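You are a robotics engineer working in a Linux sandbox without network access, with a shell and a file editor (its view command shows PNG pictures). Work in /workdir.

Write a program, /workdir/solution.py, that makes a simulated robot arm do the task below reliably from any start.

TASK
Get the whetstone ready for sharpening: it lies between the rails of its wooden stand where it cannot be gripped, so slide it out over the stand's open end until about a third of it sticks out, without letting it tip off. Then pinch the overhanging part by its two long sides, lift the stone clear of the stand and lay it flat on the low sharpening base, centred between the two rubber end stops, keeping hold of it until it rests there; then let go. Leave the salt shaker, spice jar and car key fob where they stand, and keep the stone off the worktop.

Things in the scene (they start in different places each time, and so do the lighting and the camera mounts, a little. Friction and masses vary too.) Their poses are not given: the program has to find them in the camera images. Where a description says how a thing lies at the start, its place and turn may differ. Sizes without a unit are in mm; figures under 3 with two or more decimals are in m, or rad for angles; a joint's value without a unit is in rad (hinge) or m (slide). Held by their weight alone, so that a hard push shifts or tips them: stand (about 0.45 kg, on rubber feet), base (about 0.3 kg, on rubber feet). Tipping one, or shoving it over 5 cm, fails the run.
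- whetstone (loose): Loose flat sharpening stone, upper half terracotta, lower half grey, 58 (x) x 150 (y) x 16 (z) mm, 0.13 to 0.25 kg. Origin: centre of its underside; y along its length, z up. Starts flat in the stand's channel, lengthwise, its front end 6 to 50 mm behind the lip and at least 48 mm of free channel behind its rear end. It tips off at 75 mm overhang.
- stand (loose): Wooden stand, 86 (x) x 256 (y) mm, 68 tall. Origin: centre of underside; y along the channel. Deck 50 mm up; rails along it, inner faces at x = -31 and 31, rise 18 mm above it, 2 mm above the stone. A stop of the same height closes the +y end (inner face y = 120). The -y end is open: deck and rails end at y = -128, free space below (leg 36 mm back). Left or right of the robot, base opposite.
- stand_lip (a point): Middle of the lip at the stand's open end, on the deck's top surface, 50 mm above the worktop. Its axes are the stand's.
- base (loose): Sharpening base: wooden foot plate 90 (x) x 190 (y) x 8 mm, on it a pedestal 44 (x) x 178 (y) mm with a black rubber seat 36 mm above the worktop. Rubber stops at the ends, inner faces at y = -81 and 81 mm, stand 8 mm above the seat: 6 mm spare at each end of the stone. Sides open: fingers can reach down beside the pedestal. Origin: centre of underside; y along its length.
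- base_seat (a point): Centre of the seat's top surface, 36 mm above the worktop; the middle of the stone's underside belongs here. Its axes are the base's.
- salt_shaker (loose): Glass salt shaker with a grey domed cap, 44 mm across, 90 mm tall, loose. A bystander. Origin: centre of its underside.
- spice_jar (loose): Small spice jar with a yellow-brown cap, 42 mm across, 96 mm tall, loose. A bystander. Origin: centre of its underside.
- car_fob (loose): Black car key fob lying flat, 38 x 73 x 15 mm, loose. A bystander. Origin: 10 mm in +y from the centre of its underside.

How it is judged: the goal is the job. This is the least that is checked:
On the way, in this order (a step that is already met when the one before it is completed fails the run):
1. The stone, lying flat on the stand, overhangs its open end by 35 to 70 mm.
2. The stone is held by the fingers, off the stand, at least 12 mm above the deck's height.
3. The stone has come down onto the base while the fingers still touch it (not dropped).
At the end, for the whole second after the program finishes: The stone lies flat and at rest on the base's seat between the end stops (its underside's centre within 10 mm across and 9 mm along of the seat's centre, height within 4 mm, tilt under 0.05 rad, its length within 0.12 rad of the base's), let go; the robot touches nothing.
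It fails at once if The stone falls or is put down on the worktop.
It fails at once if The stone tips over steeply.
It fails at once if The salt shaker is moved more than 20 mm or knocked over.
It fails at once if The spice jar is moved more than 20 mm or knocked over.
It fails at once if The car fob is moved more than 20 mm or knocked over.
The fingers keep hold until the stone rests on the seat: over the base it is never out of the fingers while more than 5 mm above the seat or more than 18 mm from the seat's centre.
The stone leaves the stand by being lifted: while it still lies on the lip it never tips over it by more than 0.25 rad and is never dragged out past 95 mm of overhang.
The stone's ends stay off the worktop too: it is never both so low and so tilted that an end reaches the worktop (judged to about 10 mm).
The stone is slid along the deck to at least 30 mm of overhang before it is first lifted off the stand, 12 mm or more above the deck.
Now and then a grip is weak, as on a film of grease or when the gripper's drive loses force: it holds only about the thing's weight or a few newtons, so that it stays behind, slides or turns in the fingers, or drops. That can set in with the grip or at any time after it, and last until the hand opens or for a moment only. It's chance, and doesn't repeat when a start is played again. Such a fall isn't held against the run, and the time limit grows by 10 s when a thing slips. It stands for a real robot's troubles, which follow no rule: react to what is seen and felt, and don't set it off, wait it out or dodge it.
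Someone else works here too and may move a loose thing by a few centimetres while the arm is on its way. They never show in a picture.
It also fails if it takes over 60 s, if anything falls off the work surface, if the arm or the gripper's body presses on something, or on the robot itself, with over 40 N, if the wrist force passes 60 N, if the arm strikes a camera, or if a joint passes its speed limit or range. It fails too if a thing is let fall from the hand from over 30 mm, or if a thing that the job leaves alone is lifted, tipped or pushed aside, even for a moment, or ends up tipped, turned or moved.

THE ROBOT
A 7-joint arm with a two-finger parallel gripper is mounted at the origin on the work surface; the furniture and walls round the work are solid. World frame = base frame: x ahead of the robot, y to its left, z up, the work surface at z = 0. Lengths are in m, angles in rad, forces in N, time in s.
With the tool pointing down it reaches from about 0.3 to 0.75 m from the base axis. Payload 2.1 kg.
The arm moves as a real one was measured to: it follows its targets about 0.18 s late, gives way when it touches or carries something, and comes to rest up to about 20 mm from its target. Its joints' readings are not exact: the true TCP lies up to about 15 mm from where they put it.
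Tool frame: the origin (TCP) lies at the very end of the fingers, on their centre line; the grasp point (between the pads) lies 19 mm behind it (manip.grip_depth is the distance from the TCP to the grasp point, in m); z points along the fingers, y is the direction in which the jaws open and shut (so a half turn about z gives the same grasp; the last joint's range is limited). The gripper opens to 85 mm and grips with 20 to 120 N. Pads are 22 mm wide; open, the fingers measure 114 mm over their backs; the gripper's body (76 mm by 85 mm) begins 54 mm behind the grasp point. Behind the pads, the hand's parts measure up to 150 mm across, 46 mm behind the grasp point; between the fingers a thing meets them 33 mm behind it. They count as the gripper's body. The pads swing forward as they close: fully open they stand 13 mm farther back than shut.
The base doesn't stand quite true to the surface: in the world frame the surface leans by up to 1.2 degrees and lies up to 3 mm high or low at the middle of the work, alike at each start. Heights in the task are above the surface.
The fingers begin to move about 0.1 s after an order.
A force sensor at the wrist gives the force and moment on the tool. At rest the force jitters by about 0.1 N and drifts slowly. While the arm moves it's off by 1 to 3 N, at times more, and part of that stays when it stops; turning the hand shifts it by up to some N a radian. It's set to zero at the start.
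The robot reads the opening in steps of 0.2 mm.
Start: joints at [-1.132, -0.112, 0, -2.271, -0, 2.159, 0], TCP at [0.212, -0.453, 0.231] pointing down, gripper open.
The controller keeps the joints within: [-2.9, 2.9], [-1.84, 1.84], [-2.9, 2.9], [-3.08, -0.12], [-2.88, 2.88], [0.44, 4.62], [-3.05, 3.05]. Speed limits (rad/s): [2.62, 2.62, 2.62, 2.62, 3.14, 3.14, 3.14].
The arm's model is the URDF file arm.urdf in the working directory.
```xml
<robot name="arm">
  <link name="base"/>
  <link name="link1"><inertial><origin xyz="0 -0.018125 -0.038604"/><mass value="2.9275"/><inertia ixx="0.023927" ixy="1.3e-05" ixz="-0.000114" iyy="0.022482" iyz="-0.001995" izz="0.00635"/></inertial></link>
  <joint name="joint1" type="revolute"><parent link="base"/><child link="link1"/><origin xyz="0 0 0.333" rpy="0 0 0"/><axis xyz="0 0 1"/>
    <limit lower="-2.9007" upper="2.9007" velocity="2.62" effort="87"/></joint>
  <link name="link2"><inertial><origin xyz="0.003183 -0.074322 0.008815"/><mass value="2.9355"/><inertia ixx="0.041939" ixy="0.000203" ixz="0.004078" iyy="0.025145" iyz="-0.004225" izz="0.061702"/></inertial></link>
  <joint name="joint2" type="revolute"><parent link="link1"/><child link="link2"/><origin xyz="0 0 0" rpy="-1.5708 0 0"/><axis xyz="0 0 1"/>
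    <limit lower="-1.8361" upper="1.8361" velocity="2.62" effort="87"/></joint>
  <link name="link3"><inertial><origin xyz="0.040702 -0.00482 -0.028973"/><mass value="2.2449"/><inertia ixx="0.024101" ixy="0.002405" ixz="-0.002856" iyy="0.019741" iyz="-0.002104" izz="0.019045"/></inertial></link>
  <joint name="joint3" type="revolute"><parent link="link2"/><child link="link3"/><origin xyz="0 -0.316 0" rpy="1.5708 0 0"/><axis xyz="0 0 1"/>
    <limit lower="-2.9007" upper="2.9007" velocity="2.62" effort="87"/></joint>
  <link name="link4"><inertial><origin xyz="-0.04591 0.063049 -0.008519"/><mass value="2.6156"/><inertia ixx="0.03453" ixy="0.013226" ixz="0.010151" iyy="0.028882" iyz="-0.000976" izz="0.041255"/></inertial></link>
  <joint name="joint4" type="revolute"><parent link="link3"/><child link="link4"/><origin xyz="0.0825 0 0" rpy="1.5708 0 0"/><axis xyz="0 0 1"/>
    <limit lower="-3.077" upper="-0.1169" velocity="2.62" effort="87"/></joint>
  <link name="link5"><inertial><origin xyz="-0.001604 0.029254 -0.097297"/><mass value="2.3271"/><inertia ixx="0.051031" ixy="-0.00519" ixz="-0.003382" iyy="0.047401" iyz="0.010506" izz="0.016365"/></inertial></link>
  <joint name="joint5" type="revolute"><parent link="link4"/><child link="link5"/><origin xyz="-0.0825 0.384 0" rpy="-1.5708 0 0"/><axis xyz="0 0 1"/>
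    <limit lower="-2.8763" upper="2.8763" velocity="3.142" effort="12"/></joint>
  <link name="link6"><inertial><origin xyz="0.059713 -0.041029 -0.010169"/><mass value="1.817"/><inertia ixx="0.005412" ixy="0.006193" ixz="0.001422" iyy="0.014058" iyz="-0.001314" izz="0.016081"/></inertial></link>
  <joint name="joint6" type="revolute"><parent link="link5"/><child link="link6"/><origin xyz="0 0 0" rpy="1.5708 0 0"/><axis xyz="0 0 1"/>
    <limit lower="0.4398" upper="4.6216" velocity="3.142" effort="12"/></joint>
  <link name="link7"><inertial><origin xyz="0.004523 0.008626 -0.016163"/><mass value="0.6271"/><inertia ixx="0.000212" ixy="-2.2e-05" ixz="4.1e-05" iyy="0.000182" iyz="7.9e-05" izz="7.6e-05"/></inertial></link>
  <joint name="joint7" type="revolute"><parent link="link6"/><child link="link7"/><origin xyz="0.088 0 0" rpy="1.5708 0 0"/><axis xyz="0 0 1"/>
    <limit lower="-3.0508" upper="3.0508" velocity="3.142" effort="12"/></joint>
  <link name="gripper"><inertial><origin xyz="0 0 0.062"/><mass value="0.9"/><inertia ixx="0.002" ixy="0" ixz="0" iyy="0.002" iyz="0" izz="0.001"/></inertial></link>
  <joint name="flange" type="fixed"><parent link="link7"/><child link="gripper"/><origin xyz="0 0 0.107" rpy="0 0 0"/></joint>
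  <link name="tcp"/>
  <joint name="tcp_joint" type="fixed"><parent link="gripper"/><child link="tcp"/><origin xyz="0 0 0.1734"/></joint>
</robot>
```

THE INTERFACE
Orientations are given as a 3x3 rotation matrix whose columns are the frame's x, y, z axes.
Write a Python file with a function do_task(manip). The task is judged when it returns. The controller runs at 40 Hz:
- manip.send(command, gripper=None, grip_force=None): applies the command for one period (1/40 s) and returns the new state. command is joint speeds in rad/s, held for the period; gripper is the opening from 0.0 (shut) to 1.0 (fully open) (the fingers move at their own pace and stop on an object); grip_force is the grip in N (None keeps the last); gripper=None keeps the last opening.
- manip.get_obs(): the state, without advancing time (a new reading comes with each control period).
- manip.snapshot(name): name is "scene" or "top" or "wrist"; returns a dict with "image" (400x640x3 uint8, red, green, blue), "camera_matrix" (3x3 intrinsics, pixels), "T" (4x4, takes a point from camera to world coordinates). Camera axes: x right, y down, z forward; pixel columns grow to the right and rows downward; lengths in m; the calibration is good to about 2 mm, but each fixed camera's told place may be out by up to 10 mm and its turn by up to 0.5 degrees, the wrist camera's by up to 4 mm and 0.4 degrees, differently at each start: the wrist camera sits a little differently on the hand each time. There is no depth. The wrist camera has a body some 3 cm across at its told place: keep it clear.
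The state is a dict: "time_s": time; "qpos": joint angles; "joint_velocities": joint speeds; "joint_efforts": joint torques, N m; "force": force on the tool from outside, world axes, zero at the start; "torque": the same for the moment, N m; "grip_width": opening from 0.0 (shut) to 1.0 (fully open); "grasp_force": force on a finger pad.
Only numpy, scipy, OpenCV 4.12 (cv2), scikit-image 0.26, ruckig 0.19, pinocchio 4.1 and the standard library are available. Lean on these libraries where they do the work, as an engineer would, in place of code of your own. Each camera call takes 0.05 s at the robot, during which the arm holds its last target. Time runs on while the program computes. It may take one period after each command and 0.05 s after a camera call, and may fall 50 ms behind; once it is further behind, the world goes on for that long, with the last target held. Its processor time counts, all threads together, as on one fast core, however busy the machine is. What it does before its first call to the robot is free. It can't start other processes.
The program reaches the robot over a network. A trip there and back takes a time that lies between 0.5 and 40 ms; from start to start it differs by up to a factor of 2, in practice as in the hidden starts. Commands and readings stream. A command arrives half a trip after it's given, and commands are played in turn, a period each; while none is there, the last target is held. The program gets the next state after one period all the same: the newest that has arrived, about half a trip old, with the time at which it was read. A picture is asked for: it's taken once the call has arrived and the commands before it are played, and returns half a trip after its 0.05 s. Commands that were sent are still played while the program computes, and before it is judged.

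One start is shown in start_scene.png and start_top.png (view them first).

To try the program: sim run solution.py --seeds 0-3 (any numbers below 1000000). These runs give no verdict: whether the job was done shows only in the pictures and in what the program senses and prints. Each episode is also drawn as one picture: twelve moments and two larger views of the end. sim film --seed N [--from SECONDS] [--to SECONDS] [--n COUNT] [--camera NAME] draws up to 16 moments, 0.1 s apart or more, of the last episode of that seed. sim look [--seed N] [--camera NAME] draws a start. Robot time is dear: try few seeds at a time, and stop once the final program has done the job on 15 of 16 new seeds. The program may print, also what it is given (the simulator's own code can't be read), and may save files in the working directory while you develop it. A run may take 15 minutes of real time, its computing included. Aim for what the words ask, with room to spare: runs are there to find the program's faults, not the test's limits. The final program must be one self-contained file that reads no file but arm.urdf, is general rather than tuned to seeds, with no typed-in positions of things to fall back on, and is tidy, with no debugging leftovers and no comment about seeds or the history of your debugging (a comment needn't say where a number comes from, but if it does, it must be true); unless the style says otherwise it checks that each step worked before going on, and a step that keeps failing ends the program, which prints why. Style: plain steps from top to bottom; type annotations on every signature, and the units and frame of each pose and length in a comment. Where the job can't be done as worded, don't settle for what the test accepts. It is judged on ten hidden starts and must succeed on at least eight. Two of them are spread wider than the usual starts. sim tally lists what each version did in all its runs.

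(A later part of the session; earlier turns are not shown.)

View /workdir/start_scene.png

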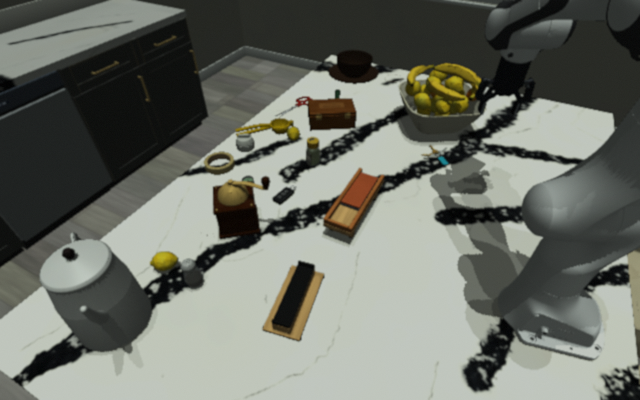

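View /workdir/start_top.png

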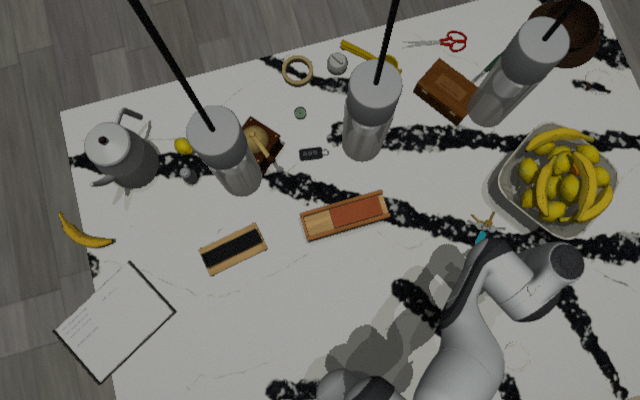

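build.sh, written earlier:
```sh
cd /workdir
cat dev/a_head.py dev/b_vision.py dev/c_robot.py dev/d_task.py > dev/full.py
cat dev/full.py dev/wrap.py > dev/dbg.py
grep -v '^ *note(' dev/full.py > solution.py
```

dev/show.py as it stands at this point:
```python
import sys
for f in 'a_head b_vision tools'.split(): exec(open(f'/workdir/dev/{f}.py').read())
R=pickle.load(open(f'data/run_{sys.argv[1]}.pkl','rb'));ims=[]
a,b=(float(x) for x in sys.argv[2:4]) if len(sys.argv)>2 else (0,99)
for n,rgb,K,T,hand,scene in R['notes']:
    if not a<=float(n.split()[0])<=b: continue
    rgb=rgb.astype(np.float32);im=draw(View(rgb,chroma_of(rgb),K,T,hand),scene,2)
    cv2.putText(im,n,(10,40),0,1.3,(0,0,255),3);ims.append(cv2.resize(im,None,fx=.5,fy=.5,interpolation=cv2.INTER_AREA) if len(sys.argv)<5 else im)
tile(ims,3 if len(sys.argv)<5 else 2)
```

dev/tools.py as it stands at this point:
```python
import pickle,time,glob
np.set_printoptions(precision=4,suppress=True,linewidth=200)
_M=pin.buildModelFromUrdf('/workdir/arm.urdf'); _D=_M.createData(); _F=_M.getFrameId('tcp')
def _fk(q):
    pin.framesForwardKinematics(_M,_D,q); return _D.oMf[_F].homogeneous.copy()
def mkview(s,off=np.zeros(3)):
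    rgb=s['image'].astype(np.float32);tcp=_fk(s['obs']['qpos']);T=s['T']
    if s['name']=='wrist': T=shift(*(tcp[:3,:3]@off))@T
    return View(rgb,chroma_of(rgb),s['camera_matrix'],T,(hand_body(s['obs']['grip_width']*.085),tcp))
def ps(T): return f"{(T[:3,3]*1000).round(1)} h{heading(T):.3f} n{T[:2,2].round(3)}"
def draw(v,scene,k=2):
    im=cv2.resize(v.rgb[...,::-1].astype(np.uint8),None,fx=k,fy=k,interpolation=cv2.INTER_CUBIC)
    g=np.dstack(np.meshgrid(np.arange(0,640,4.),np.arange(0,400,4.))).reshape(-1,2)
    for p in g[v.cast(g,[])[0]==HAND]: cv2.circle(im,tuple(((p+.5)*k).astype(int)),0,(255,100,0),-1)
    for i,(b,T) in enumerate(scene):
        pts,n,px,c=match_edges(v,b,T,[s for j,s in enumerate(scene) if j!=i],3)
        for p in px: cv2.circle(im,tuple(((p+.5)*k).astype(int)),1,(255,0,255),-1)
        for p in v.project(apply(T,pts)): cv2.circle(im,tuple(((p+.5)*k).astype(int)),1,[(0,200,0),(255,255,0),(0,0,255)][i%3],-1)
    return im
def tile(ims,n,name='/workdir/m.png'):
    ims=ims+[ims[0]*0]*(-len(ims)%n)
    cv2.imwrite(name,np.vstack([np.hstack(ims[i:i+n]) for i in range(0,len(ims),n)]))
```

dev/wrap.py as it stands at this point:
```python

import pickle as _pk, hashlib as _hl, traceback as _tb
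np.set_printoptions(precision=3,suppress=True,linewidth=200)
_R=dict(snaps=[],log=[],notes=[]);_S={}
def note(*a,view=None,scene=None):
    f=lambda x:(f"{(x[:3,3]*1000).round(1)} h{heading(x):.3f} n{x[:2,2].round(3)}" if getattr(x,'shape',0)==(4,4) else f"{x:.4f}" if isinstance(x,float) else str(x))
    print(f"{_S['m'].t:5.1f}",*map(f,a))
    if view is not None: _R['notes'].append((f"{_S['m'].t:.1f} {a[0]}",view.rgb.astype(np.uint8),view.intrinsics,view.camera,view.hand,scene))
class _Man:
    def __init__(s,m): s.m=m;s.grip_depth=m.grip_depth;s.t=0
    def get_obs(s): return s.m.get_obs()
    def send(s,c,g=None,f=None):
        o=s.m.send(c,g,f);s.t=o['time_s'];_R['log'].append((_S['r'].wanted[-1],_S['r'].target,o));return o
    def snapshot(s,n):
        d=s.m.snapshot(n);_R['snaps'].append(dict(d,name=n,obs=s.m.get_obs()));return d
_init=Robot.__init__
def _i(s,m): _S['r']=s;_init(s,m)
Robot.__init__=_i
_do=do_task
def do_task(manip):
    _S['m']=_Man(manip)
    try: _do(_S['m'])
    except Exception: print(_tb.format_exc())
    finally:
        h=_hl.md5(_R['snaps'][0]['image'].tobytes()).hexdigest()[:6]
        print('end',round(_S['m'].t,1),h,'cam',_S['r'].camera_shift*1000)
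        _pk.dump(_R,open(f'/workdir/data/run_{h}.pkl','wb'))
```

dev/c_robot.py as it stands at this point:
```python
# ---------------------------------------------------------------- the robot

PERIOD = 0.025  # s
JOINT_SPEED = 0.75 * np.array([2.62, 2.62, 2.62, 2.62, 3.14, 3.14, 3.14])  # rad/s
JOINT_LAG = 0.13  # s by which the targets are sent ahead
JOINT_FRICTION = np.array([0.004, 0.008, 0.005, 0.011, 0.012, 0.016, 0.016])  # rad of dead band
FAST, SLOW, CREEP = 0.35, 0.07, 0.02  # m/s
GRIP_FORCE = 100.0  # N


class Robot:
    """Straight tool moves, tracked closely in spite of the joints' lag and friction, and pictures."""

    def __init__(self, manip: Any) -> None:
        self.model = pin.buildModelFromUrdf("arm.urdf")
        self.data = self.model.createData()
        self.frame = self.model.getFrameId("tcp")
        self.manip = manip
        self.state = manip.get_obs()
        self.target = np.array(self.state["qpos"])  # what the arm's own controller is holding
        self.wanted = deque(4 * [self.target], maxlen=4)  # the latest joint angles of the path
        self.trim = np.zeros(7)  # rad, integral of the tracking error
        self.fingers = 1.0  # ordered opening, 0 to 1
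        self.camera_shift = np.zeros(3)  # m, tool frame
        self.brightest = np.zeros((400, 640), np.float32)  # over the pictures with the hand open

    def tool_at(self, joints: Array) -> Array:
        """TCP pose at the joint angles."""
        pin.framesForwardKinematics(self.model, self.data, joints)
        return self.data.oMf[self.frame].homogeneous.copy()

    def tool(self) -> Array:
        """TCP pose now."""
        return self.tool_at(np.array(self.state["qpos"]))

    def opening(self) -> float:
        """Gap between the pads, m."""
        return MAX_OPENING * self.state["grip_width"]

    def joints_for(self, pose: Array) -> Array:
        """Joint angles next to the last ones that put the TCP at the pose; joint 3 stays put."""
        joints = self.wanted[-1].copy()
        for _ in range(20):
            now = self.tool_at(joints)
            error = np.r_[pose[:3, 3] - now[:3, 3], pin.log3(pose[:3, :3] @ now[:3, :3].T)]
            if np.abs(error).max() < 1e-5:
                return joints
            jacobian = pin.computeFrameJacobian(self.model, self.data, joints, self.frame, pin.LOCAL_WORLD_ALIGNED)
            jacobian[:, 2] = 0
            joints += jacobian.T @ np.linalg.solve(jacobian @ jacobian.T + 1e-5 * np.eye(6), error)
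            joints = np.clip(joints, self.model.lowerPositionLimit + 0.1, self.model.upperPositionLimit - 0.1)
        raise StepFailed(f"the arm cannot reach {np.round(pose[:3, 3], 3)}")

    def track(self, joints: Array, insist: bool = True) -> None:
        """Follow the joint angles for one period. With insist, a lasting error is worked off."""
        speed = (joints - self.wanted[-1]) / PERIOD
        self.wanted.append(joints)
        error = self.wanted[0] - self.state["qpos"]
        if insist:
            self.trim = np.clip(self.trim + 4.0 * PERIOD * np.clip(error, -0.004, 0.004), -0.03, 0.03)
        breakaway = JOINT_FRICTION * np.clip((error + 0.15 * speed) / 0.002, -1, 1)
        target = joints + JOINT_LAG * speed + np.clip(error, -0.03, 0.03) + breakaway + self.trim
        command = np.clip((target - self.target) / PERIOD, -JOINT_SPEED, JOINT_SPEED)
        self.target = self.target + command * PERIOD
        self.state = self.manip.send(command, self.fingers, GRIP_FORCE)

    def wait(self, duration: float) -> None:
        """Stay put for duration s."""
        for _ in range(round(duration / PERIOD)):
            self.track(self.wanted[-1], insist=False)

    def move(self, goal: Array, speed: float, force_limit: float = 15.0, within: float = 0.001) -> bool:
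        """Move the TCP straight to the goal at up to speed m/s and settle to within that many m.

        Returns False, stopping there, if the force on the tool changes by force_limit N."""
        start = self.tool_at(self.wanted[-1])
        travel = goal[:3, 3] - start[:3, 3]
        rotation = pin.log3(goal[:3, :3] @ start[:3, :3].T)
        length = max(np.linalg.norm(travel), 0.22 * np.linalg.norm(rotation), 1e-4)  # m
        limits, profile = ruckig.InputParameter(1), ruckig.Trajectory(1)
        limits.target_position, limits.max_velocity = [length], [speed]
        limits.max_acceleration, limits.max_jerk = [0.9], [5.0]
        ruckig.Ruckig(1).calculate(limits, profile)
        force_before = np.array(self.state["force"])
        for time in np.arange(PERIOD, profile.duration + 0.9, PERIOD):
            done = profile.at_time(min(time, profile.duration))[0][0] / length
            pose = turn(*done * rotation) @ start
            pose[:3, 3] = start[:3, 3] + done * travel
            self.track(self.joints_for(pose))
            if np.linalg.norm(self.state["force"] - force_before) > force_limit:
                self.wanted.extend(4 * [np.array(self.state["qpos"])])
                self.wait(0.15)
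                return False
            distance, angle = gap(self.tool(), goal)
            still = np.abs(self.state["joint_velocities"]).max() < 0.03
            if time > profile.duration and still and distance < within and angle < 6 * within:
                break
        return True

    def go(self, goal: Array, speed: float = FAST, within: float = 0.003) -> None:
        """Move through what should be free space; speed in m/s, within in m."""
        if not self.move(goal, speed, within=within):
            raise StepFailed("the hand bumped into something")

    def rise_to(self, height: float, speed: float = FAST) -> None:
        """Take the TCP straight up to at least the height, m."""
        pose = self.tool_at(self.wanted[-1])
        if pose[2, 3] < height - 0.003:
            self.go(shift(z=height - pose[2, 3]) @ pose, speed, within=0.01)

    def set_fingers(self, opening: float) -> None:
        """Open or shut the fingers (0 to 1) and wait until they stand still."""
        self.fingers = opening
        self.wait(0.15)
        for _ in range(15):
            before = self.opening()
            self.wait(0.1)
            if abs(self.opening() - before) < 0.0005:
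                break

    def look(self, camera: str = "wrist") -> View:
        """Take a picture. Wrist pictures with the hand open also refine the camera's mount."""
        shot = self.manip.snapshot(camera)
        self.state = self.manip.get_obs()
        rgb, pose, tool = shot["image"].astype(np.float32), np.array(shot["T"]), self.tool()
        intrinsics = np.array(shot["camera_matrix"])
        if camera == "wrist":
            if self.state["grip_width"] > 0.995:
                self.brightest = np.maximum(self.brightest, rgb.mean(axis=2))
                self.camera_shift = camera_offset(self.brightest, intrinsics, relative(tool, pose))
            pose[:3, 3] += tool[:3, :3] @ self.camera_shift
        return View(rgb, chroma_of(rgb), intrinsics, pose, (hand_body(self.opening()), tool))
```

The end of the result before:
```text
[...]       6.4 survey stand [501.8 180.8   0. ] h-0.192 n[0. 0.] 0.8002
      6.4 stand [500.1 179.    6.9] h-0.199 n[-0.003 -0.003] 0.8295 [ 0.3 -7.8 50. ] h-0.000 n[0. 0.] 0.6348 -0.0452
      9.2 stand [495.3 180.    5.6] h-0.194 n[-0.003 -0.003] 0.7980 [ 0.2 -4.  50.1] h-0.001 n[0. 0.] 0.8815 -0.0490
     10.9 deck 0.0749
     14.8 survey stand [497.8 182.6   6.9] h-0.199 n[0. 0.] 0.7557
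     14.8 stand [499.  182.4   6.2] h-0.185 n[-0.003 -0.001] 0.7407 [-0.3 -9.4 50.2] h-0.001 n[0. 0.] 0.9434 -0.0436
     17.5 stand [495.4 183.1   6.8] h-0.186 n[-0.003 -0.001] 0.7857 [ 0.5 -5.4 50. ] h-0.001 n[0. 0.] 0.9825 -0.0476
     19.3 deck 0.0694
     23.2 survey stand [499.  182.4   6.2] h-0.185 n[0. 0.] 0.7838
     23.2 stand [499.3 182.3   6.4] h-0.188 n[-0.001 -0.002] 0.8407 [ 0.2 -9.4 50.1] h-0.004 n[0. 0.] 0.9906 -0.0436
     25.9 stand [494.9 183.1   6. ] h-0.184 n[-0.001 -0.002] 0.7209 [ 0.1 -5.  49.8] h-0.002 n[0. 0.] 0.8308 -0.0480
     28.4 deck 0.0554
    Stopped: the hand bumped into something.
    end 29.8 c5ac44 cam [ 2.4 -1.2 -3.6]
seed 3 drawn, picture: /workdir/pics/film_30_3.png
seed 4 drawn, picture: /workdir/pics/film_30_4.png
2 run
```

```bash
cd /workdir; cat > dev/plot.py <<'E'
import sys
for f in 'a_head b_vision tools'.split(): exec(open(f'/workdir/dev/{f}.py').read())
R=pickle.load(open(f'data/run_{sys.argv[1]}.pkl','rb'));L=R['log']
a,b=(float(x) for x in sys.argv[2:4]) if len(sys.argv)>2 else (0,99)
L=[l for l in L if a<=l[2]['time_s']<=b]
t=np.array([l[2]['time_s'] for l in L]);w=np.array([l[0] for l in L]);tg=np.array([l[1] for l in L]);q=np.array([l[2]['qpos'] for l in L])
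P=np.array([_fk(x)[:3,3] for x in q]);W=np.array([_fk(x)[:3,3] for x in w]);d=lambda x:np.vstack([x[:1]]*3+[x[:-3]])
g=lambda k:np.array([l[2][k] for l in L])
rows=[('pos',P,None),('err mm',(P-d(W))*1000,10),('qerr',q-d(w),.02),('tgt-w',tg-w,.06),('force',g('force'),10),('torque',g('torque'),.3),('grip',np.c_[g('grip_width'),g('grasp_force')/100],None)]
ims=[];C=[(0,0,255),(0,160,0),(255,0,0),(0,160,200),(200,0,200),(200,200,0),(0,0,0)]
for n,y,lim in rows:
    im=np.full((220,1800,3),255,np.uint8);lo,hi=(-lim,lim) if lim else (y.min(),y.max())
    X=lambda x:(x-t[0])/(t[-1]-t[0])*1799
    for s in range(int(t[0])+1,int(t[-1])+1): cv2.line(im,(int(X(s)),0),(int(X(s)),220),(220,220,220));cv2.putText(im,str(s),(int(X(s)),215),0,.4,(0,0,0))
    cv2.line(im,(0,110),(1800,110),(200,200,200));cv2.line(im,(0,0),(1800,0),(0,0,0))
    for i in range(y.shape[1]): cv2.polylines(im,[np.c_[X(t),np.clip(219-(y[:,i]-lo)/(hi-lo)*219,-5,225)].astype(np.int32)],False,C[i],1,cv2.LINE_AA)
    cv2.putText(im,f'{n} {lo:.2f}..{hi:.2f}',(5,15),0,.5,(0,0,0));ims.append(im)
tile(ims,1,'/workdir/p.png')
E
python3 dev/plot.py 2c63b4; python3 dev/show.py 2c63b4
```

View /workdir/p.png

View /workdir/m.png

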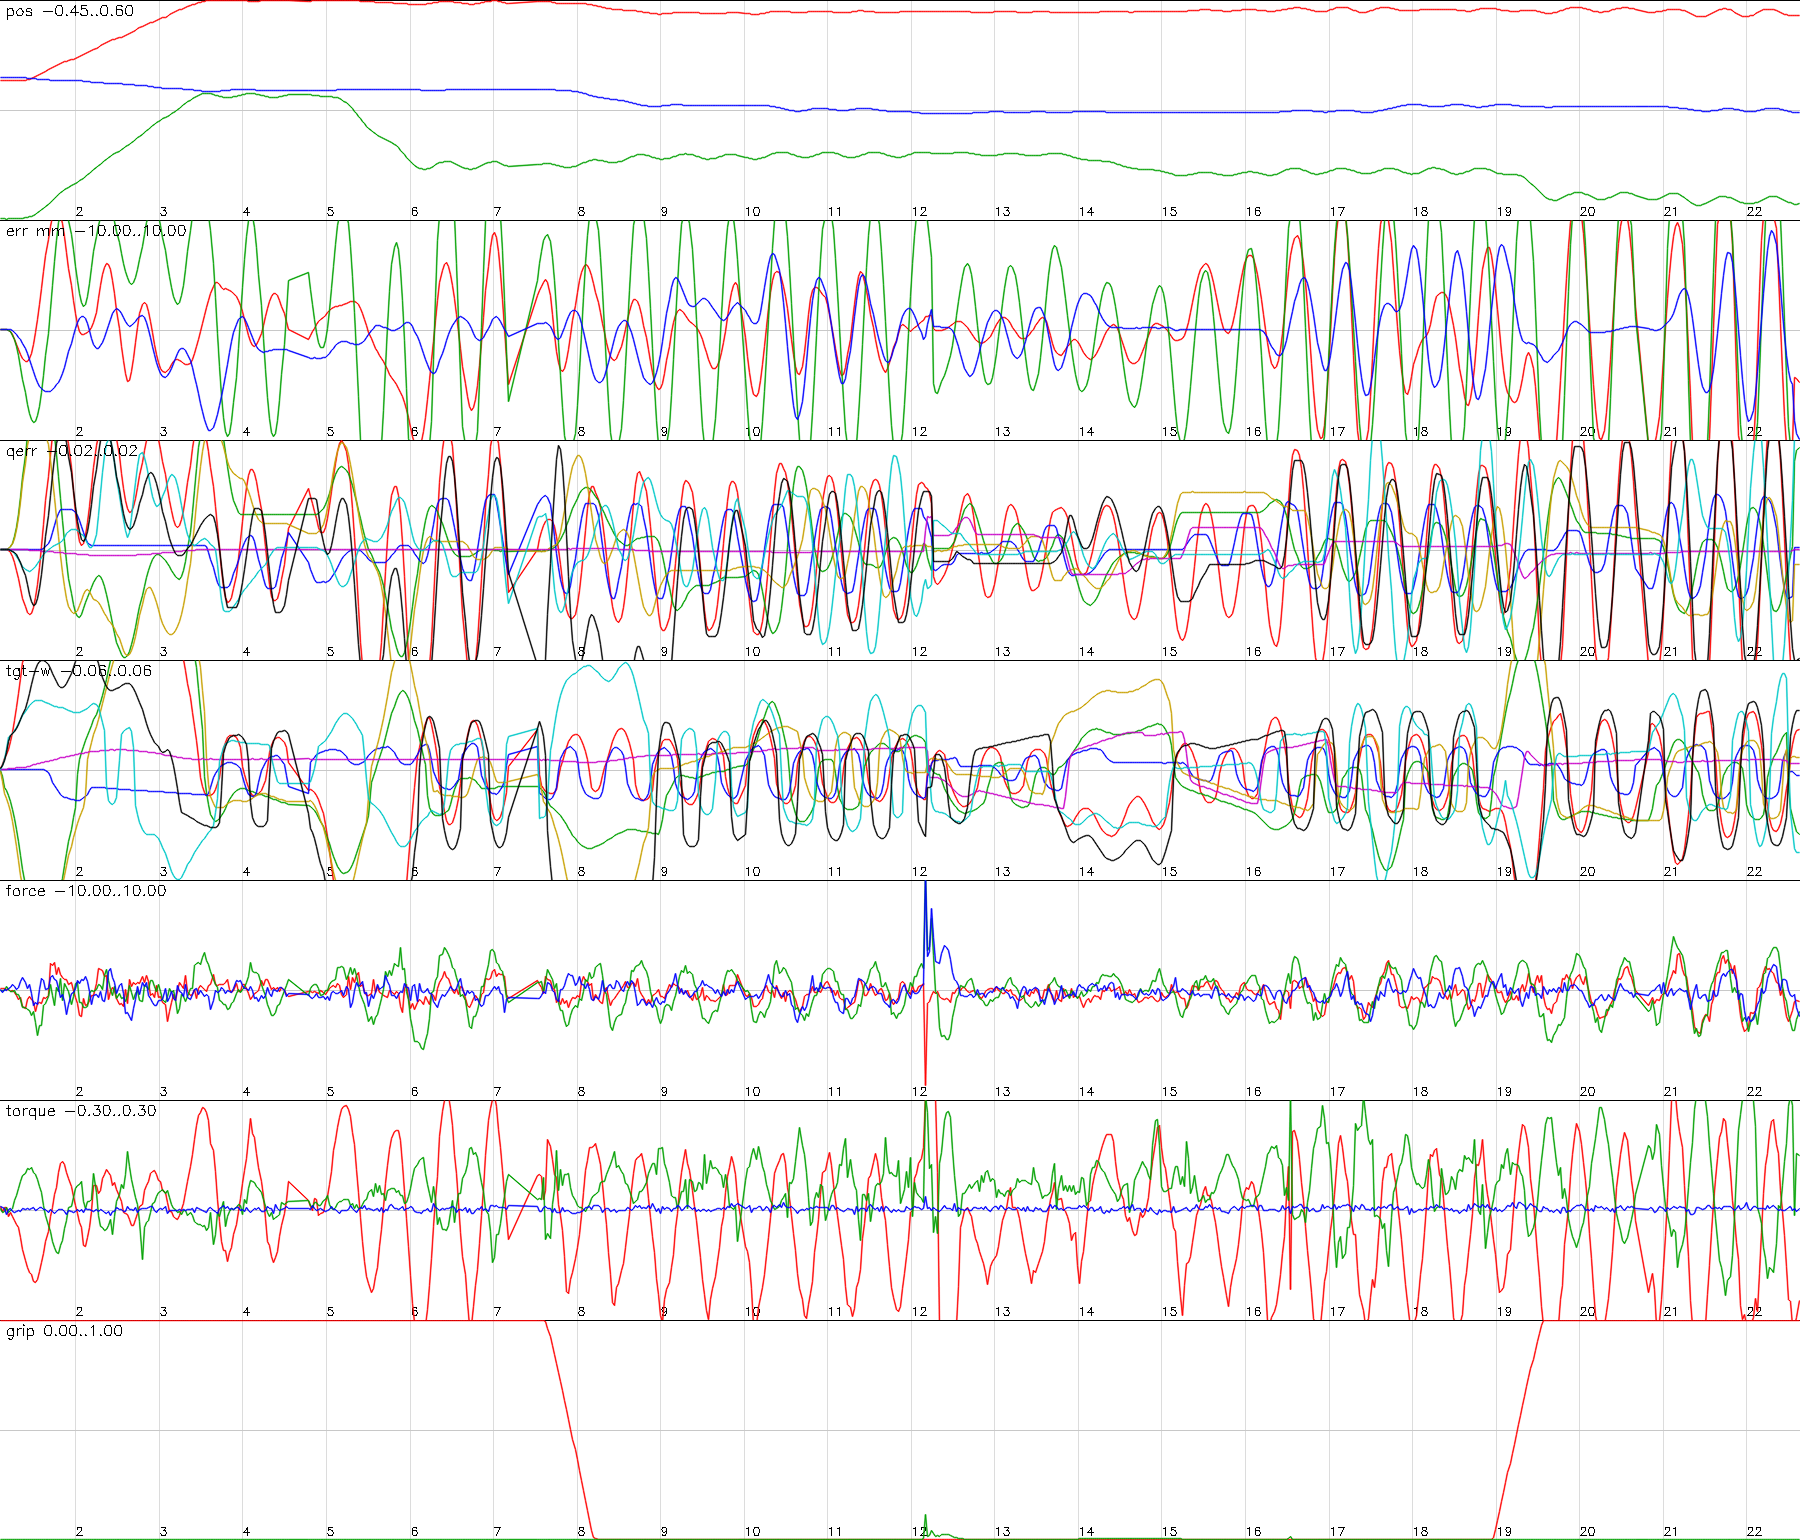

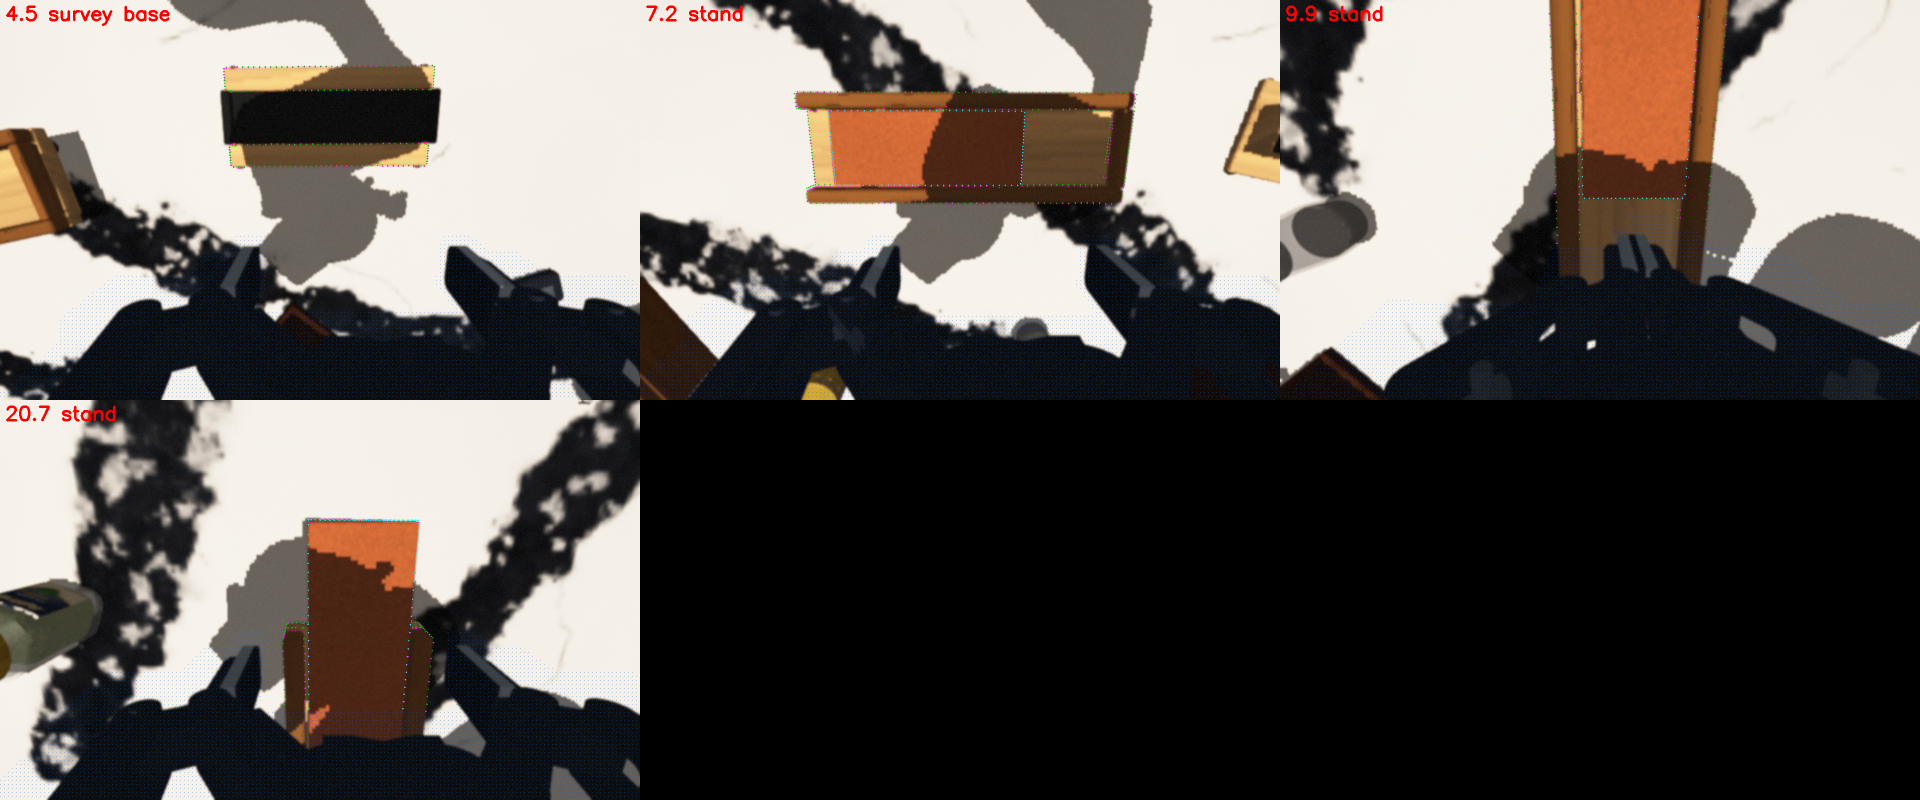

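```bash
cd /workdir; cat > dev/surro.py <<'E'
import pickle,numpy as np,pinocchio as pin
M=pin.buildModelFromUrdf('/workdir/arm.urdf'); D=M.createData(); F=M.getFrameId('tcp')
P0=np.r_[[40,30,50,25,35,25,10],[4,6,5,5,3,2,1],[400,15,37,2],[.6,1.2,.6,1.,.5,.8,.5],[.1]*7,.02]
class Plant:
    def __init__(s,p,q): s.p=p;s.q=q.copy();s.v=np.zeros(7);s.f=np.zeros(7)
    def prep(s):
        p=s.p;J=pin.computeFrameJacobian(M,D,s.q,F,pin.LOCAL_WORLD_ALIGNED).copy();r=D.oMf[F].rotation@[0,0,-.1734]
        J[:3]+=np.cross(J[3:].T,r).T
        s.K=np.diag(p[:7])+J.T@(np.repeat(p[14:16],3)[:,None]*J);s.B=np.diag(p[7:14])+J.T@(np.repeat(p[16:18],3)[:,None]*J)
        m=pin.crba(M,D,s.q);s.M=np.triu(m)+np.triu(m,1).T+np.diag(p[25:32]);s.h=h=.00625
        s.Ai=np.linalg.inv(s.M+h*s.B/2);s.c=pin.nonLinearEffects(M,D,s.q,s.v)-pin.computeGeneralizedGravity(M,D,s.q)
    def step(s,qt):
        h=s.h;v=s.v+h*s.Ai@(s.K@(qt-s.q)-s.B@s.v-s.c);d=np.diag(s.Ai)*h;fr=s.p[18:25]
        for _ in range(4): s.f=np.clip(s.f-.7*(v+h*s.Ai@s.f)/d,-fr,fr)
        v=v+h*s.Ai@s.f;s.q=s.q+h*(v+s.v)/2;s.v=v
def sim(p,t,tg,q0):
    pl=Plant(p,q0);ts=np.arange(t[0],t[-1],.00625);T=np.array([np.interp(ts-p[32],t,tg[:,j]) for j in range(7)]).T;o=[]
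    for i in range(len(ts)):
        if i%4==0: pl.prep()
        o.append(pl.q);pl.step(T[i])
    o=np.array(o);return np.array([np.interp(t,ts,o[:,j]) for j in range(7)]).T
def load():
    out=[]
    _,log=pickle.load(open('/workdir/data/p1_6d03d7.pkl','rb'));out.append([(l[0],l[1]) for l in log])
    for h,e in(('2c63b4',12),('c5ac44',10)): out.append([(l[1],l[2]) for l in pickle.load(open(f'/workdir/data/run_{h}.pkl','rb'))['log'] if l[2]['time_s']<e])
    R=[]
    for L in out:
        t=np.array([l[1]['time_s'] for l in L]);tg=np.array([l[0] for l in L]);q=np.array([l[1]['qpos'] for l in L])
        g=np.where(np.diff(t)>.06)[0]
        R.append((np.insert(t,g+1,t[g+1]-.025),np.insert(tg,g+1,tg[g],0),np.insert(q,g+1,q[g+1],0)))
    return R
def res(x):
    p=P0*np.exp(x[:33]);r=[]
    for k,(t,tg,q) in enumerate(DATA):
        p[32]=.02+.01*x[32+k];r.append((sim(p,t,tg,q[0])-q).ravel()*100)
    return np.r_[np.concatenate(r),x*.7]
if __name__=='__main__':
    from scipy.optimize import least_squares
    from multiprocessing import Pool
    DATA=load();pool=Pool(4)
    def jac(x):
        r=np.array(pool.map(res,[x]+[x+.02*e for e in np.eye(35)]));return ((r[1:]-r[0])/.02).T
    print(np.std(res(np.zeros(35))))
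    s=least_squares(res,np.zeros(35),jac,max_nfev=15);p=P0*np.exp(s.x[:33]);np.set_printoptions(precision=3,suppress=True)
    print(np.std(s.fun),p,.02+.01*s.x[32:]);np.save('/workdir/dev/plant.npy',p)
    print(np.std(s.fun[:-35].reshape(-1,7),0))
E
OMP_NUM_THREADS=1 python3 dev/surro.py
```

```text
1.7322410751153101
0.33701312313635 [ 42.004  12.491 100.41   30.039   9.786  16.772   8.889   6.441   2.926
  10.288   7.338   7.184   0.94    1.086 329.837  14.399  28.809   2.117
   0.695   0.79    1.077   0.765   0.724   0.484   0.464   0.086   0.018
   0.296   0.23    0.098   0.058   0.067   4.446] [0.074 0.066 0.074]
[0.157 0.341 0.117 0.269 0.031 0.244 0.116]
```

```bash
cd /workdir; cat > dev/tune.py <<'E'
import sys;sys.path.insert(0,'/workdir/dev')
from surro import Plant
for f in 'a_head b_vision c_robot'.split(): exec(open(f'/workdir/dev/{f}.py').read())
PP=np.load('/workdir/dev/plant.npy')
class Fake:
    def __init__(s,delay,fs):
        p=PP.copy();p[18:25]*=fs;s.q0=np.array([0,0.1,0,-2.3,0,2.4,0.]);s.pl=Plant(p,s.q0);s.tg=[s.q0]*40;s.n=int(round(delay/.00625));s.log=[];s.r=None
    def get_obs(s): return dict(qpos=s.pl.q.copy(),joint_velocities=s.pl.v,force=np.zeros(3),grip_width=1.)
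    def send(s,c,g,f):
        s.pl.prep()
        for i in range(4): s.tg.append(s.tg[-1]+c*.00625);s.pl.step(s.tg[-1-s.n])
        s.log.append((s.r.tool_at(s.r.wanted[-1]),s.r.tool_at(s.pl.q)));return s.get_obs()
class R2(Robot):
    def track(self,joints,insist=True):
        lag,ki,cl,fv,v0,fe,e0,kp,dl,ka=self.x
        speed=(joints-self.wanted[-1])/PERIOD;acc=(speed-(self.wanted[-1]-self.wanted[-2])/PERIOD)/PERIOD
        self.wanted.append(joints);i=int(dl);u=dl-i
        error=self.wanted[-1-i]*(1-u)+self.wanted[-2-i]*u-self.state['qpos']
        self.trim=np.clip(self.trim+ki*PERIOD*np.clip(error,-cl,cl),-.03,.03)
        target=joints+lag*speed+ka*acc+kp*error+JOINT_FRICTION*(fv*np.tanh(speed/v0)+fe*np.tanh(error/e0))+self.trim
        command=np.clip((target-self.target)/PERIOD,-JOINT_SPEED,JOINT_SPEED);self.target=self.target+command*PERIOD
        self.state=self.manip.send(command,1,1)
def run(x,delay,fs,verbose=False,cls=R2):
    m=Fake(delay,fs);r=cls(m);m.r=r;r.x=x
    if cls is R2: r.wanted=deque([r.target]*16,maxlen=16)
    H=turn(z=np.pi/2)@turn(x=np.pi);c=0
    for p,v in [((.55,-.1,.093),.35),((.552,-.102,.076),.07),((.552,-.102,.056),.03),((.545,-.2,.056),.07),((.545,-.2,.093),.35),((.53,-.38,.09),.35),((.53,-.36,.035),.07),((.53,-.36,.08),.07),((.45,.15,.08),.35),((.45,.105,.04),.14),((.452,.104,.02),.02)]:
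        a=len(m.log);G=shift(*p)@H;S=r.tool_at(r.wanted[-1]);r.move(G,v,within=1e-9);L=m.log[a:]
        P=np.array([l[1][:3,3] for l in L]);e=np.linalg.norm(P-p,axis=1)*1e3;u=np.array(p)-S[:3,3];u/=np.linalg.norm(u)
        off=np.linalg.norm(np.cross(P-p,u),axis=1).max()*1e3;over=max(0,((P-p)@u).max()*1e3);ang=gap(L[-1][1],G)[1]*1e3
        c+=np.mean(e[-20:]**2)+(.5 if v<.2 else .02)*off**2+(.5 if v<.2 else .1)*over**2+.02*ang**2
        if verbose: print(p,v,'err@.3,.5,.9',e[[-24,-16,-1]].round(1),'off',off.round(1),'over',round(over,1),'ang',round(ang,1))
    return c
def cost(z):
    x=X0*np.exp(z);x[8]=min(x[8],13)
    return run(x,.055,1.1)+run(x,.09,.9)
X0=np.array([.08,2.,.004,1.,.01,.3,.004,.1,6.,.005])
if __name__=='__main__':
    from multiprocessing import Pool
    np.set_printoptions(precision=4,suppress=True,linewidth=200);pool=Pool(4);mu=np.zeros(10);sg=np.full(10,.5);rng=np.random.default_rng(0)
    for it in range(22):
        Z=mu+sg*rng.standard_normal((32,10));c=np.array(pool.map(cost,Z));E=Z[np.argsort(c)[:8]];sg=.6*sg+.4*np.sqrt(((E-mu)**2).mean(0));mu=E.mean(0)
        if it%3==0: print(c.min().round(),X0*np.exp(mu))
    run(X0*np.exp(mu),.07,1,True)
E
time OMP_NUM_THREADS=1 python3 dev/tune.py
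```

```text
284.0 [0.0669 1.516  0.0039 0.8092 0.008  0.3558 0.0031 0.0961 4.8736 0.0082]
203.0 [0.0703 0.8457 0.0024 0.7025 0.0085 0.6133 0.0036 0.1594 6.3771 0.0074]
126.0 [0.0538 0.5437 0.002  0.8709 0.0088 0.6544 0.0041 0.5044 7.7258 0.0066]
126.0 [0.0567 0.5304 0.0019 0.5803 0.0067 0.4958 0.0038 0.7913 8.0941 0.0087]
127.0 [0.0493 0.484  0.0022 0.6396 0.0088 0.4735 0.0042 0.8646 8.3258 0.0096]
126.0 [0.0581 0.6092 0.0018 0.6806 0.0122 0.4913 0.0043 0.8743 7.6978 0.0095]
125.0 [0.0614 0.6059 0.0021 0.5664 0.0124 0.5085 0.005  0.8919 7.8945 0.0094]
120.0 [0.07   0.6219 0.0023 0.5616 0.0115 0.5339 0.0051 0.9045 8.0879 0.0103]
(0.55, -0.1, 0.093) 0.35 err@.3,.5,.9 [1.2 1.2 1.2] off 4.3 over 0 ang 2.0
(0.552, -0.102, 0.076) 0.07 err@.3,.5,.9 [2.  1.4 1.5] off 2.5 over 0.9 ang 3.5
(0.552, -0.102, 0.056) 0.03 err@.3,.5,.9 [1.3 1.3 1.2] off 2.1 over 0 ang 2.8
(0.545, -0.2, 0.056) 0.07 err@.3,.5,.9 [1.3 1.4 0.6] off 1.7 over 1.8 ang 4.1
(0.545, -0.2, 0.093) 0.35 err@.3,.5,.9 [1.9 0.8 0.7] off 4.9 over 0.9 ang 2.9
(0.53, -0.38, 0.09) 0.35 err@.3,.5,.9 [0.4 0.5 0.5] off 5.8 over 1.4 ang 2.7
(0.53, -0.36, 0.035) 0.07 err@.3,.5,.9 [1.5 1.  1. ] off 3.3 over 0.0 ang 10.6
(0.53, -0.36, 0.08) 0.07 err@.3,.5,.9 [1.7 0.9 0.9] off 4.6 over 0.1 ang 9.2
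(0.45, 0.15, 0.08) 0.35 err@.3,.5,.9 [1.3 0.6 0.6] off 11.3 over 2.3 ang 5.7
(0.45, 0.105, 0.04) 0.14 err@.3,.5,.9 [1. 1. 1.] off 4.6 over 0.7 ang 4.5
(0.452, 0.104, 0.02) 0.02 err@.3,.5,.9 [2.3 1.8 1.8] off 2.5 over 0 ang 2.6

real	1m38.262s
user	6m25.687s
sys	0m0.343s
```

```bash
cd /workdir; cat > dev/tune2.py <<'E'
exec(open('/workdir/dev/tune.py').read().split('def cost')[0])
KQ=np.array([40,20,80,30,15,20,9.]);KX=np.repeat([350,15.],3);BQ=np.array([6.5,3.5,9,7,6,1.2,1.]);BX=np.repeat([30,2.],3);FR=np.array([.7,.8,.9,.75,.6,.5,.45])
class R3(Robot):
    def track(self,joints,insist=True):
        kb,ki,cl,fv,v0,fe,e0,kp,dl,ka=self.x
        if self.wanted.maxlen<16: self.wanted=deque([self.target]*16,maxlen=16)
        speed=(joints-self.wanted[-1])/PERIOD;acc=(speed-(self.wanted[-1]-self.wanted[-2])/PERIOD)/PERIOD
        self.wanted.append(joints);i=int(dl);u=dl-i
        error=self.wanted[-1-i]*(1-u)+self.wanted[-2-i]*u-self.state['qpos']
        J=pin.computeFrameJacobian(self.model,self.data,joints,self.model.getFrameId('gripper'),pin.LOCAL_WORLD_ALIGNED)
        K=np.diag(KQ)+J.T@(KX[:,None]*J);B=np.diag(BQ)+J.T@(BX[:,None]*J)
        m=pin.crba(self.model,self.data,joints);m=np.triu(m)+np.triu(m,1).T
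        self.trim=np.clip(self.trim+ki*PERIOD*np.clip(error,-cl,cl),-.03,.03)
        tau=kb*B@speed+ka*m@acc+FR*(fv*np.tanh(speed/v0)+fe*np.tanh(error/e0))
        target=joints+np.linalg.solve(K,tau)+kp*error+self.trim
        command=np.clip((target-self.target)/PERIOD,-JOINT_SPEED,JOINT_SPEED);self.target=self.target+command*PERIOD
        self.state=self.manip.send(command,1,1)
def cost(z):
    x=X0*np.exp(z);x[8]=min(x[8],13)
    return run(x,.055,1.15,cls=R3)+run(x,.09,.85,cls=R3)
X0=np.array([.9,1.,.002,.9,.005,.5,.003,.4,3.,.9])
if __name__=='__main__':
    from multiprocessing import Pool
    np.set_printoptions(precision=4,suppress=True,linewidth=200);pool=Pool(4);mu=np.zeros(10);sg=np.full(10,.35);rng=np.random.default_rng(0)
    for it in range(19):
        Z=mu+sg*rng.standard_normal((32,10));c=np.array(pool.map(cost,Z));E=Z[np.argsort(c)[:8]];sg=.6*sg+.4*np.sqrt(((E-mu)**2).mean(0));mu=E.mean(0)
        if it%3==0: print(c.min().round(),X0*np.exp(mu))
    run(X0*np.exp(mu),.07,1,True,cls=R3)
E
time OMP_NUM_THREADS=1 python3 dev/tune2.py
```

```text
71.0 [0.7635 0.9729 0.0018 0.8732 0.0045 0.4785 0.0031 0.417  3.1416 1.3632]
64.0 [0.7297 0.6293 0.0012 0.8966 0.0031 0.4589 0.0032 0.4188 4.3218 1.1346]
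53.0 [0.7556 0.4188 0.001  0.9134 0.0023 0.4012 0.0038 0.621  4.3725 1.1759]
50.0 [0.7694 0.3897 0.0008 0.8881 0.0013 0.3479 0.0042 0.772  4.4186 1.2361]
46.0 [0.7554 0.4255 0.001  0.9824 0.0013 0.3258 0.0048 0.8171 4.8529 1.1455]
41.0 [0.7458 0.4257 0.0011 1.0185 0.0017 0.2929 0.005  0.8684 5.163  1.1114]
41.0 [0.7795 0.3663 0.0008 1.0105 0.0015 0.2662 0.0056 0.9388 5.4498 1.0535]
(0.55, -0.1, 0.093) 0.35 err@.3,.5,.9 [0.2 0.2 0.2] off 0.7 over 0 ang 1.0
(0.552, -0.102, 0.076) 0.07 err@.3,.5,.9 [1.5 1.5 1.5] off 0.5 over 0 ang 0.8
(0.552, -0.102, 0.056) 0.03 err@.3,.5,.9 [0.4 0.4 0.4] off 0.8 over 0.1 ang 0.5
(0.545, -0.2, 0.056) 0.07 err@.3,.5,.9 [1.2 1.1 1.1] off 0.8 over 0 ang 0.2
(0.545, -0.2, 0.093) 0.35 err@.3,.5,.9 [1.6 1.6 1.6] off 1.5 over 0 ang 2.2
(0.53, -0.38, 0.09) 0.35 err@.3,.5,.9 [0.4 0.4 0.4] off 1.7 over 0.4 ang 0.8
(0.53, -0.36, 0.035) 0.07 err@.3,.5,.9 [1. 1. 1.] off 0.6 over 0 ang 1.8
(0.53, -0.36, 0.08) 0.07 err@.3,.5,.9 [0.9 0.9 0.9] off 0.8 over 0 ang 0.7
(0.45, 0.15, 0.08) 0.35 err@.3,.5,.9 [0.8 0.8 0.8] off 4.3 over 0.6 ang 1.2
(0.45, 0.105, 0.04) 0.14 err@.3,.5,.9 [0.9 0.9 0.9] off 1.0 over 0 ang 1.9
(0.452, 0.104, 0.02) 0.02 err@.3,.5,.9 [0.8 0.8 0.8] off 0.7 over 0 ang 1.9

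real	1m32.957s
user	6m6.427s
sys	0m0.289s
```

```bash
cd /workdir; python3 - <<'E'
s=open('dev/c_robot.py').read()
a=s.index('JOINT_LAG');b=s.index('FAST, SLOW')
s=s[:a]+'''# The arm acts as springs and dampers between its targets and its joints, in each joint and at the
# flange, with dry friction. The figures are rounded from a fit to logged moves.
JOINT_SPRINGS = np.diag([40.0, 20.0, 80.0, 30.0, 15.0, 20.0, 9.0])  # N m/rad
JOINT_DAMPERS = np.diag([6.5, 3.5, 9.0, 7.0, 6.0, 1.2, 1.0])  # N m s/rad
FLANGE_SPRINGS = np.diag(3 * [350.0] + 3 * [15.0])  # N/m, N m/rad
FLANGE_DAMPERS = np.diag(3 * [30.0] + 3 * [2.0])  # N s/m, N m s/rad
JOINT_FRICTION = np.array([0.7, 0.8, 0.9, 0.75, 0.6, 0.5, 0.45])  # N m
LAG = 6  # periods of the path that are kept: the readings are compared with the oldest
'''+s[b:]
s=s.replace("deque(4 * [self.target], maxlen=4)","deque(LAG * [self.target], maxlen=LAG)").replace("extend(4 *","extend(LAG *")
s=s.replace('''        self.frame = self.model.getFrameId("tcp")
''','''        self.frame, self.flange = self.model.getFrameId("tcp"), self.model.getFrameId("gripper")
''')
a=s.index('        self.wanted.append(joints)');b=s.index('        command = np.clip')
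s=s[:a]+'''        acceleration = (joints - 2 * self.wanted[-1] + self.wanted[-2]) / PERIOD**2
        self.wanted.append(joints)
        error = self.wanted[0] - self.state["qpos"]
        if insist:
            self.trim = np.clip(self.trim + 1.5 * PERIOD * np.clip(error, -0.002, 0.002), -0.01, 0.01)
        jacobian = pin.computeFrameJacobian(self.model, self.data, joints, self.flange, pin.LOCAL_WORLD_ALIGNED)
        torque = (pin.crba(self.model, self.data, joints) @ acceleration
                  + 0.77 * (JOINT_DAMPERS + jacobian.T @ FLANGE_DAMPERS @ jacobian) @ speed
                  + JOINT_FRICTION * (0.95 * np.tanh(speed / 0.002) + 0.3 * np.tanh(error / 0.005)))
        stretch = np.linalg.solve(JOINT_SPRINGS + jacobian.T @ FLANGE_SPRINGS @ jacobian, torque)
        target = joints + stretch + 0.6 * np.clip(error, -0.03, 0.03) + self.trim
'''+s[b:]
s=s.replace("profile.duration + 0.9","profile.duration + 0.6").replace("if time > profile.duration and still","if time > profile.duration + 0.1 and still")
s=s.replace('''                self.wanted.extend(LAG * [np.array(self.state["qpos"])])
                self.wait(0.15)''','''                self.wanted.extend(LAG * [np.array(self.state["qpos"])])
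                self.wait(0.25)''')
open('dev/c_robot.py','w').write(s)
E
python3 -c "
import pinocchio as p,numpy as n
M=p.buildModelFromUrdf('arm.urdf');m=p.crba(M,M.createData(),n.ones(7));print(abs(m-m.T).max())"
sh dev/build.sh; sim run dev/dbg.py --seeds 3-4
```

```text
0.0
seed 3: ran (29.19 s, 1.52 s of it while the program computed)
  peaks (forces smoothed over 0.04 s; joint_speed as a share of its limit): {'wrist_N': 9.52, 'joint_speed': 0.58}; upsets: ['base was moved 25 mm at 2.7 s']
  printed:
      3.8 survey base [533.9 153.9   6.8] h2.981 n[-0.007  0.   ] 0.7531 0.9462
      5.6 survey stand [ 544.  -214.5    0. ] h0.058 n[0. 0.] 0.7522
      5.6 stand [ 543.6 -215.4    3.8] h0.046 n[-0.001  0.001] 0.7185 [ -0.3 -30.   50.1] h0.000 n[ 0. -0.] 0.8774 -0.0230
      7.6 stand [ 543.1 -215.4    2.5] h0.049 n[-0.001  0.001] 0.9186 [ -1.  -25.1  50.2] h0.002 n[ 0. -0.] 1.0000 -0.0279
      9.5 deck 0.0536
     12.5 pushed True [ -1.3 -21.5  59.2] h-1.570 n[-0.002 -0.001]
     14.7 stand [ 539.1 -212.1    0.7] h0.046 n[-0.001  0.001] 0.7361 [   1.3 -105.4   50.1] h0.005 n[ 0. -0.] 0.9300 0.0524
     16.4 stand [ 540.8 -217.1    0.2] h0.053 n[-0.001  0.001] 0.2400 [ -1.  -98.7  50.1] h-0.000 n[0. 0.] 0.8194 0.0457
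     16.4 at pinch [ 41.   -1.2 -14.3] h-1.576 n[0.003 0.003] [-0.311 -0.393 -0.056] [-0.079  0.079  0.009]
     17.0 hold [-0.1 -1.2 -1.5] [-0.046 -0.     0.007] 1.0000 0.0564 106.0784 [-0.086 -0.083  0.463] [-0.053  0.04  -0.002]
     18.1 hold [-0.1 -0.2 -0.3] [-0.008 -0.     0.003] 1.0000 0.0564 106.1081 [ 0.039 -0.296 -2.243] [-0.153  0.054 -0.003]
     22.1 hold [ 1.4 -1.9 -2.4] [-0.074  0.     0.001] 0.9298 0.0564 106.1209 [-0.102 -0.219 -2.187] [-0.203  0.092  0.001]
     22.1 base [530.3 147.7   7.1] h-0.166 n[-0.007  0.   ] 0.3062 0.3910
     23.6 hold [-1.4  1.6  2.4] [ 0.07  -0.     0.001] 1.0000 0.0564 106.1060 [-0.011  0.074 -2.006] [-0.32   0.111  0.002]
     23.6 base [529.4 147.9   6.2] h-0.166 n[-0.008  0.   ] 0.1316
     24.6 down [-2.  -0.5 46.5] h0.003 n[ 0.001 -0.033] [-3.373 -0.293  3.464] [-0.366  0.964 -0.025]
     24.6 hold [0.  0.2 0.7] [ 0.011  0.    -0.002] 0.9545 0.0564 106.7131 [-3.438 -0.246  3.536] [-0.398  0.967 -0.021]
     27.7 final [ -0.6 -12.6  40.2] h-0.019 n[-0.001  0.005] 1.0000 0.9286
    end 27.7 2c63b4 cam [0.8 0.  1.2]
seed 4: ran (32.45 s, 1.69 s of it while the program computed)
  peaks (forces smoothed over 0.04 s; joint_speed as a share of its limit): {'wrist_N': 8.86, 'joint_speed': 0.54}
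  printed:
      3.0 survey base [ 470.4 -181.2    2. ] h-0.151 n[-0.006  0.001] 0.5233 0.9255
      4.9 survey stand [498.9 181.5   0. ] h-0.192 n[0. 0.] 0.7904
      4.9 stand [498.7 178.    6.6] h-0.198 n[-0.002 -0.001] 0.8419 [-0.  -8.  50.1] h-0.000 n[0. 0.] 0.9528 -0.0450
      7.0 stand [496.6 178.4   6.4] h-0.195 n[-0.003 -0.001] 0.7765 [-0.2 -3.4 49.8] h-0.001 n[0. 0.] 0.9344 -0.0496
      8.8 deck 0.0551
     12.2 pushed True [ -0.4 -21.2  59.2] h-1.571 n[-0.001 -0.001]
     14.9 stand [494.7 181.1   3.4] h-0.197 n[-0.003 -0.001] 0.6627 [  -0.  -105.    50.2] h0.002 n[0. 0.] 0.9703 0.0520
     16.7 stand [493.8 176.5   3. ] h-0.187 n[-0.003 -0.001] 0.3200 [ -2.5 -98.2  50.1] h-0.002 n[0. 0.] 0.9714 0.0452
     16.7 at pinch [ 41.5  -1.3 -14.9] h-1.579 n[0.003 0.001] [ 0.872  0.338 -0.297] [-0.036  0.069  0.009]
     17.3 hold [ 0.5 -0.2 -0.4] [-0.014 -0.     0.005] 1.0000 0.0564 105.9502 [0.68  0.461 0.771] [0.033 0.098 0.016]
     18.4 hold [-0.1 -0.1 -0.2] [-0.006 -0.     0.002] 1.0000 0.0564 106.2020 [ 1.048  0.225 -1.852] [-0.105  0.028  0.01 ]
     21.5 hold [ 1.1 -1.7 -2.7] [-0.079  0.     0.003] 0.8750 0.0564 106.1268 [ 0.586  0.598 -1.662] [-0.139  0.064  0.002]
     21.5 base [ 524.2 -249.9   -6.8] h-0.134 n[-0.006  0.001] 0.2103 0.2321
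     22.6 hold [-1.1  1.3  1.9] [ 0.059  0.    -0.003] 1.0000 0.0564 106.1335 [ 1.254  0.137 -1.619] [-0.308  0.033  0.   ]
     22.6 base [ 577.7 -302.5   -6.4] h-0.484 n[-0.006  0.001] 0.1691 0.0000
     23.7 hold [-0.1 -0.   0.4] [ 0.011 -0.     0.001] 0.9649 0.0564 106.1680 [ 0.684  0.002 -1.589] [-0.167  0.108 -0.002]
     23.7 base [ 622.8 -342.6   -6.1] h-0.803 n[-0.006  0.001] 0.1584 0.0327
     24.7 hold [-0.1  0.3  0.3] [ 0.007 -0.     0.001] 1.0000 0.0564 106.2021 [ 0.951  0.322 -1.343] [-0.082  0.126  0.007]
     24.7 base [ 625.6 -423.2   -6. ] h-1.153 n[-0.006  0.001] 0.1505 0.0000
     26.6 hold [ 0.1 -0.1 -0.1] [-0.003 -0.     0.   ] 0.8507 0.0564 106.2285 [ 0.584  0.008 -1.818] [-0.046  0.159  0.003]
     26.6 base [ 625.6 -423.2   -6. ] h-1.153 n[-0.006  0.001] 0.0000
     28.4 down [ 0.2  0.1 25.7] h-0.004 n[ 0.001 -0.003] [ 0.746 -0.396 -2.176] [-0.078  0.159  0.007]
     28.4 hold [-0.2 -0.   0.2] [ 0.005 -0.     0.002] 0.7000 0.0564 106.2082 [ 0.874 -0.208 -1.636] [-0.074  0.144 -0.005]
    Stopped: the arm cannot reach [ 0.654 -0.463  0.162].
    end 31.1 c5ac44 cam [ 1.6  0.  -3.6]
seed 3 drawn, picture: /workdir/pics/film_32_3.png
seed 4 drawn, picture: /workdir/pics/film_32_4.png
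2 run
```

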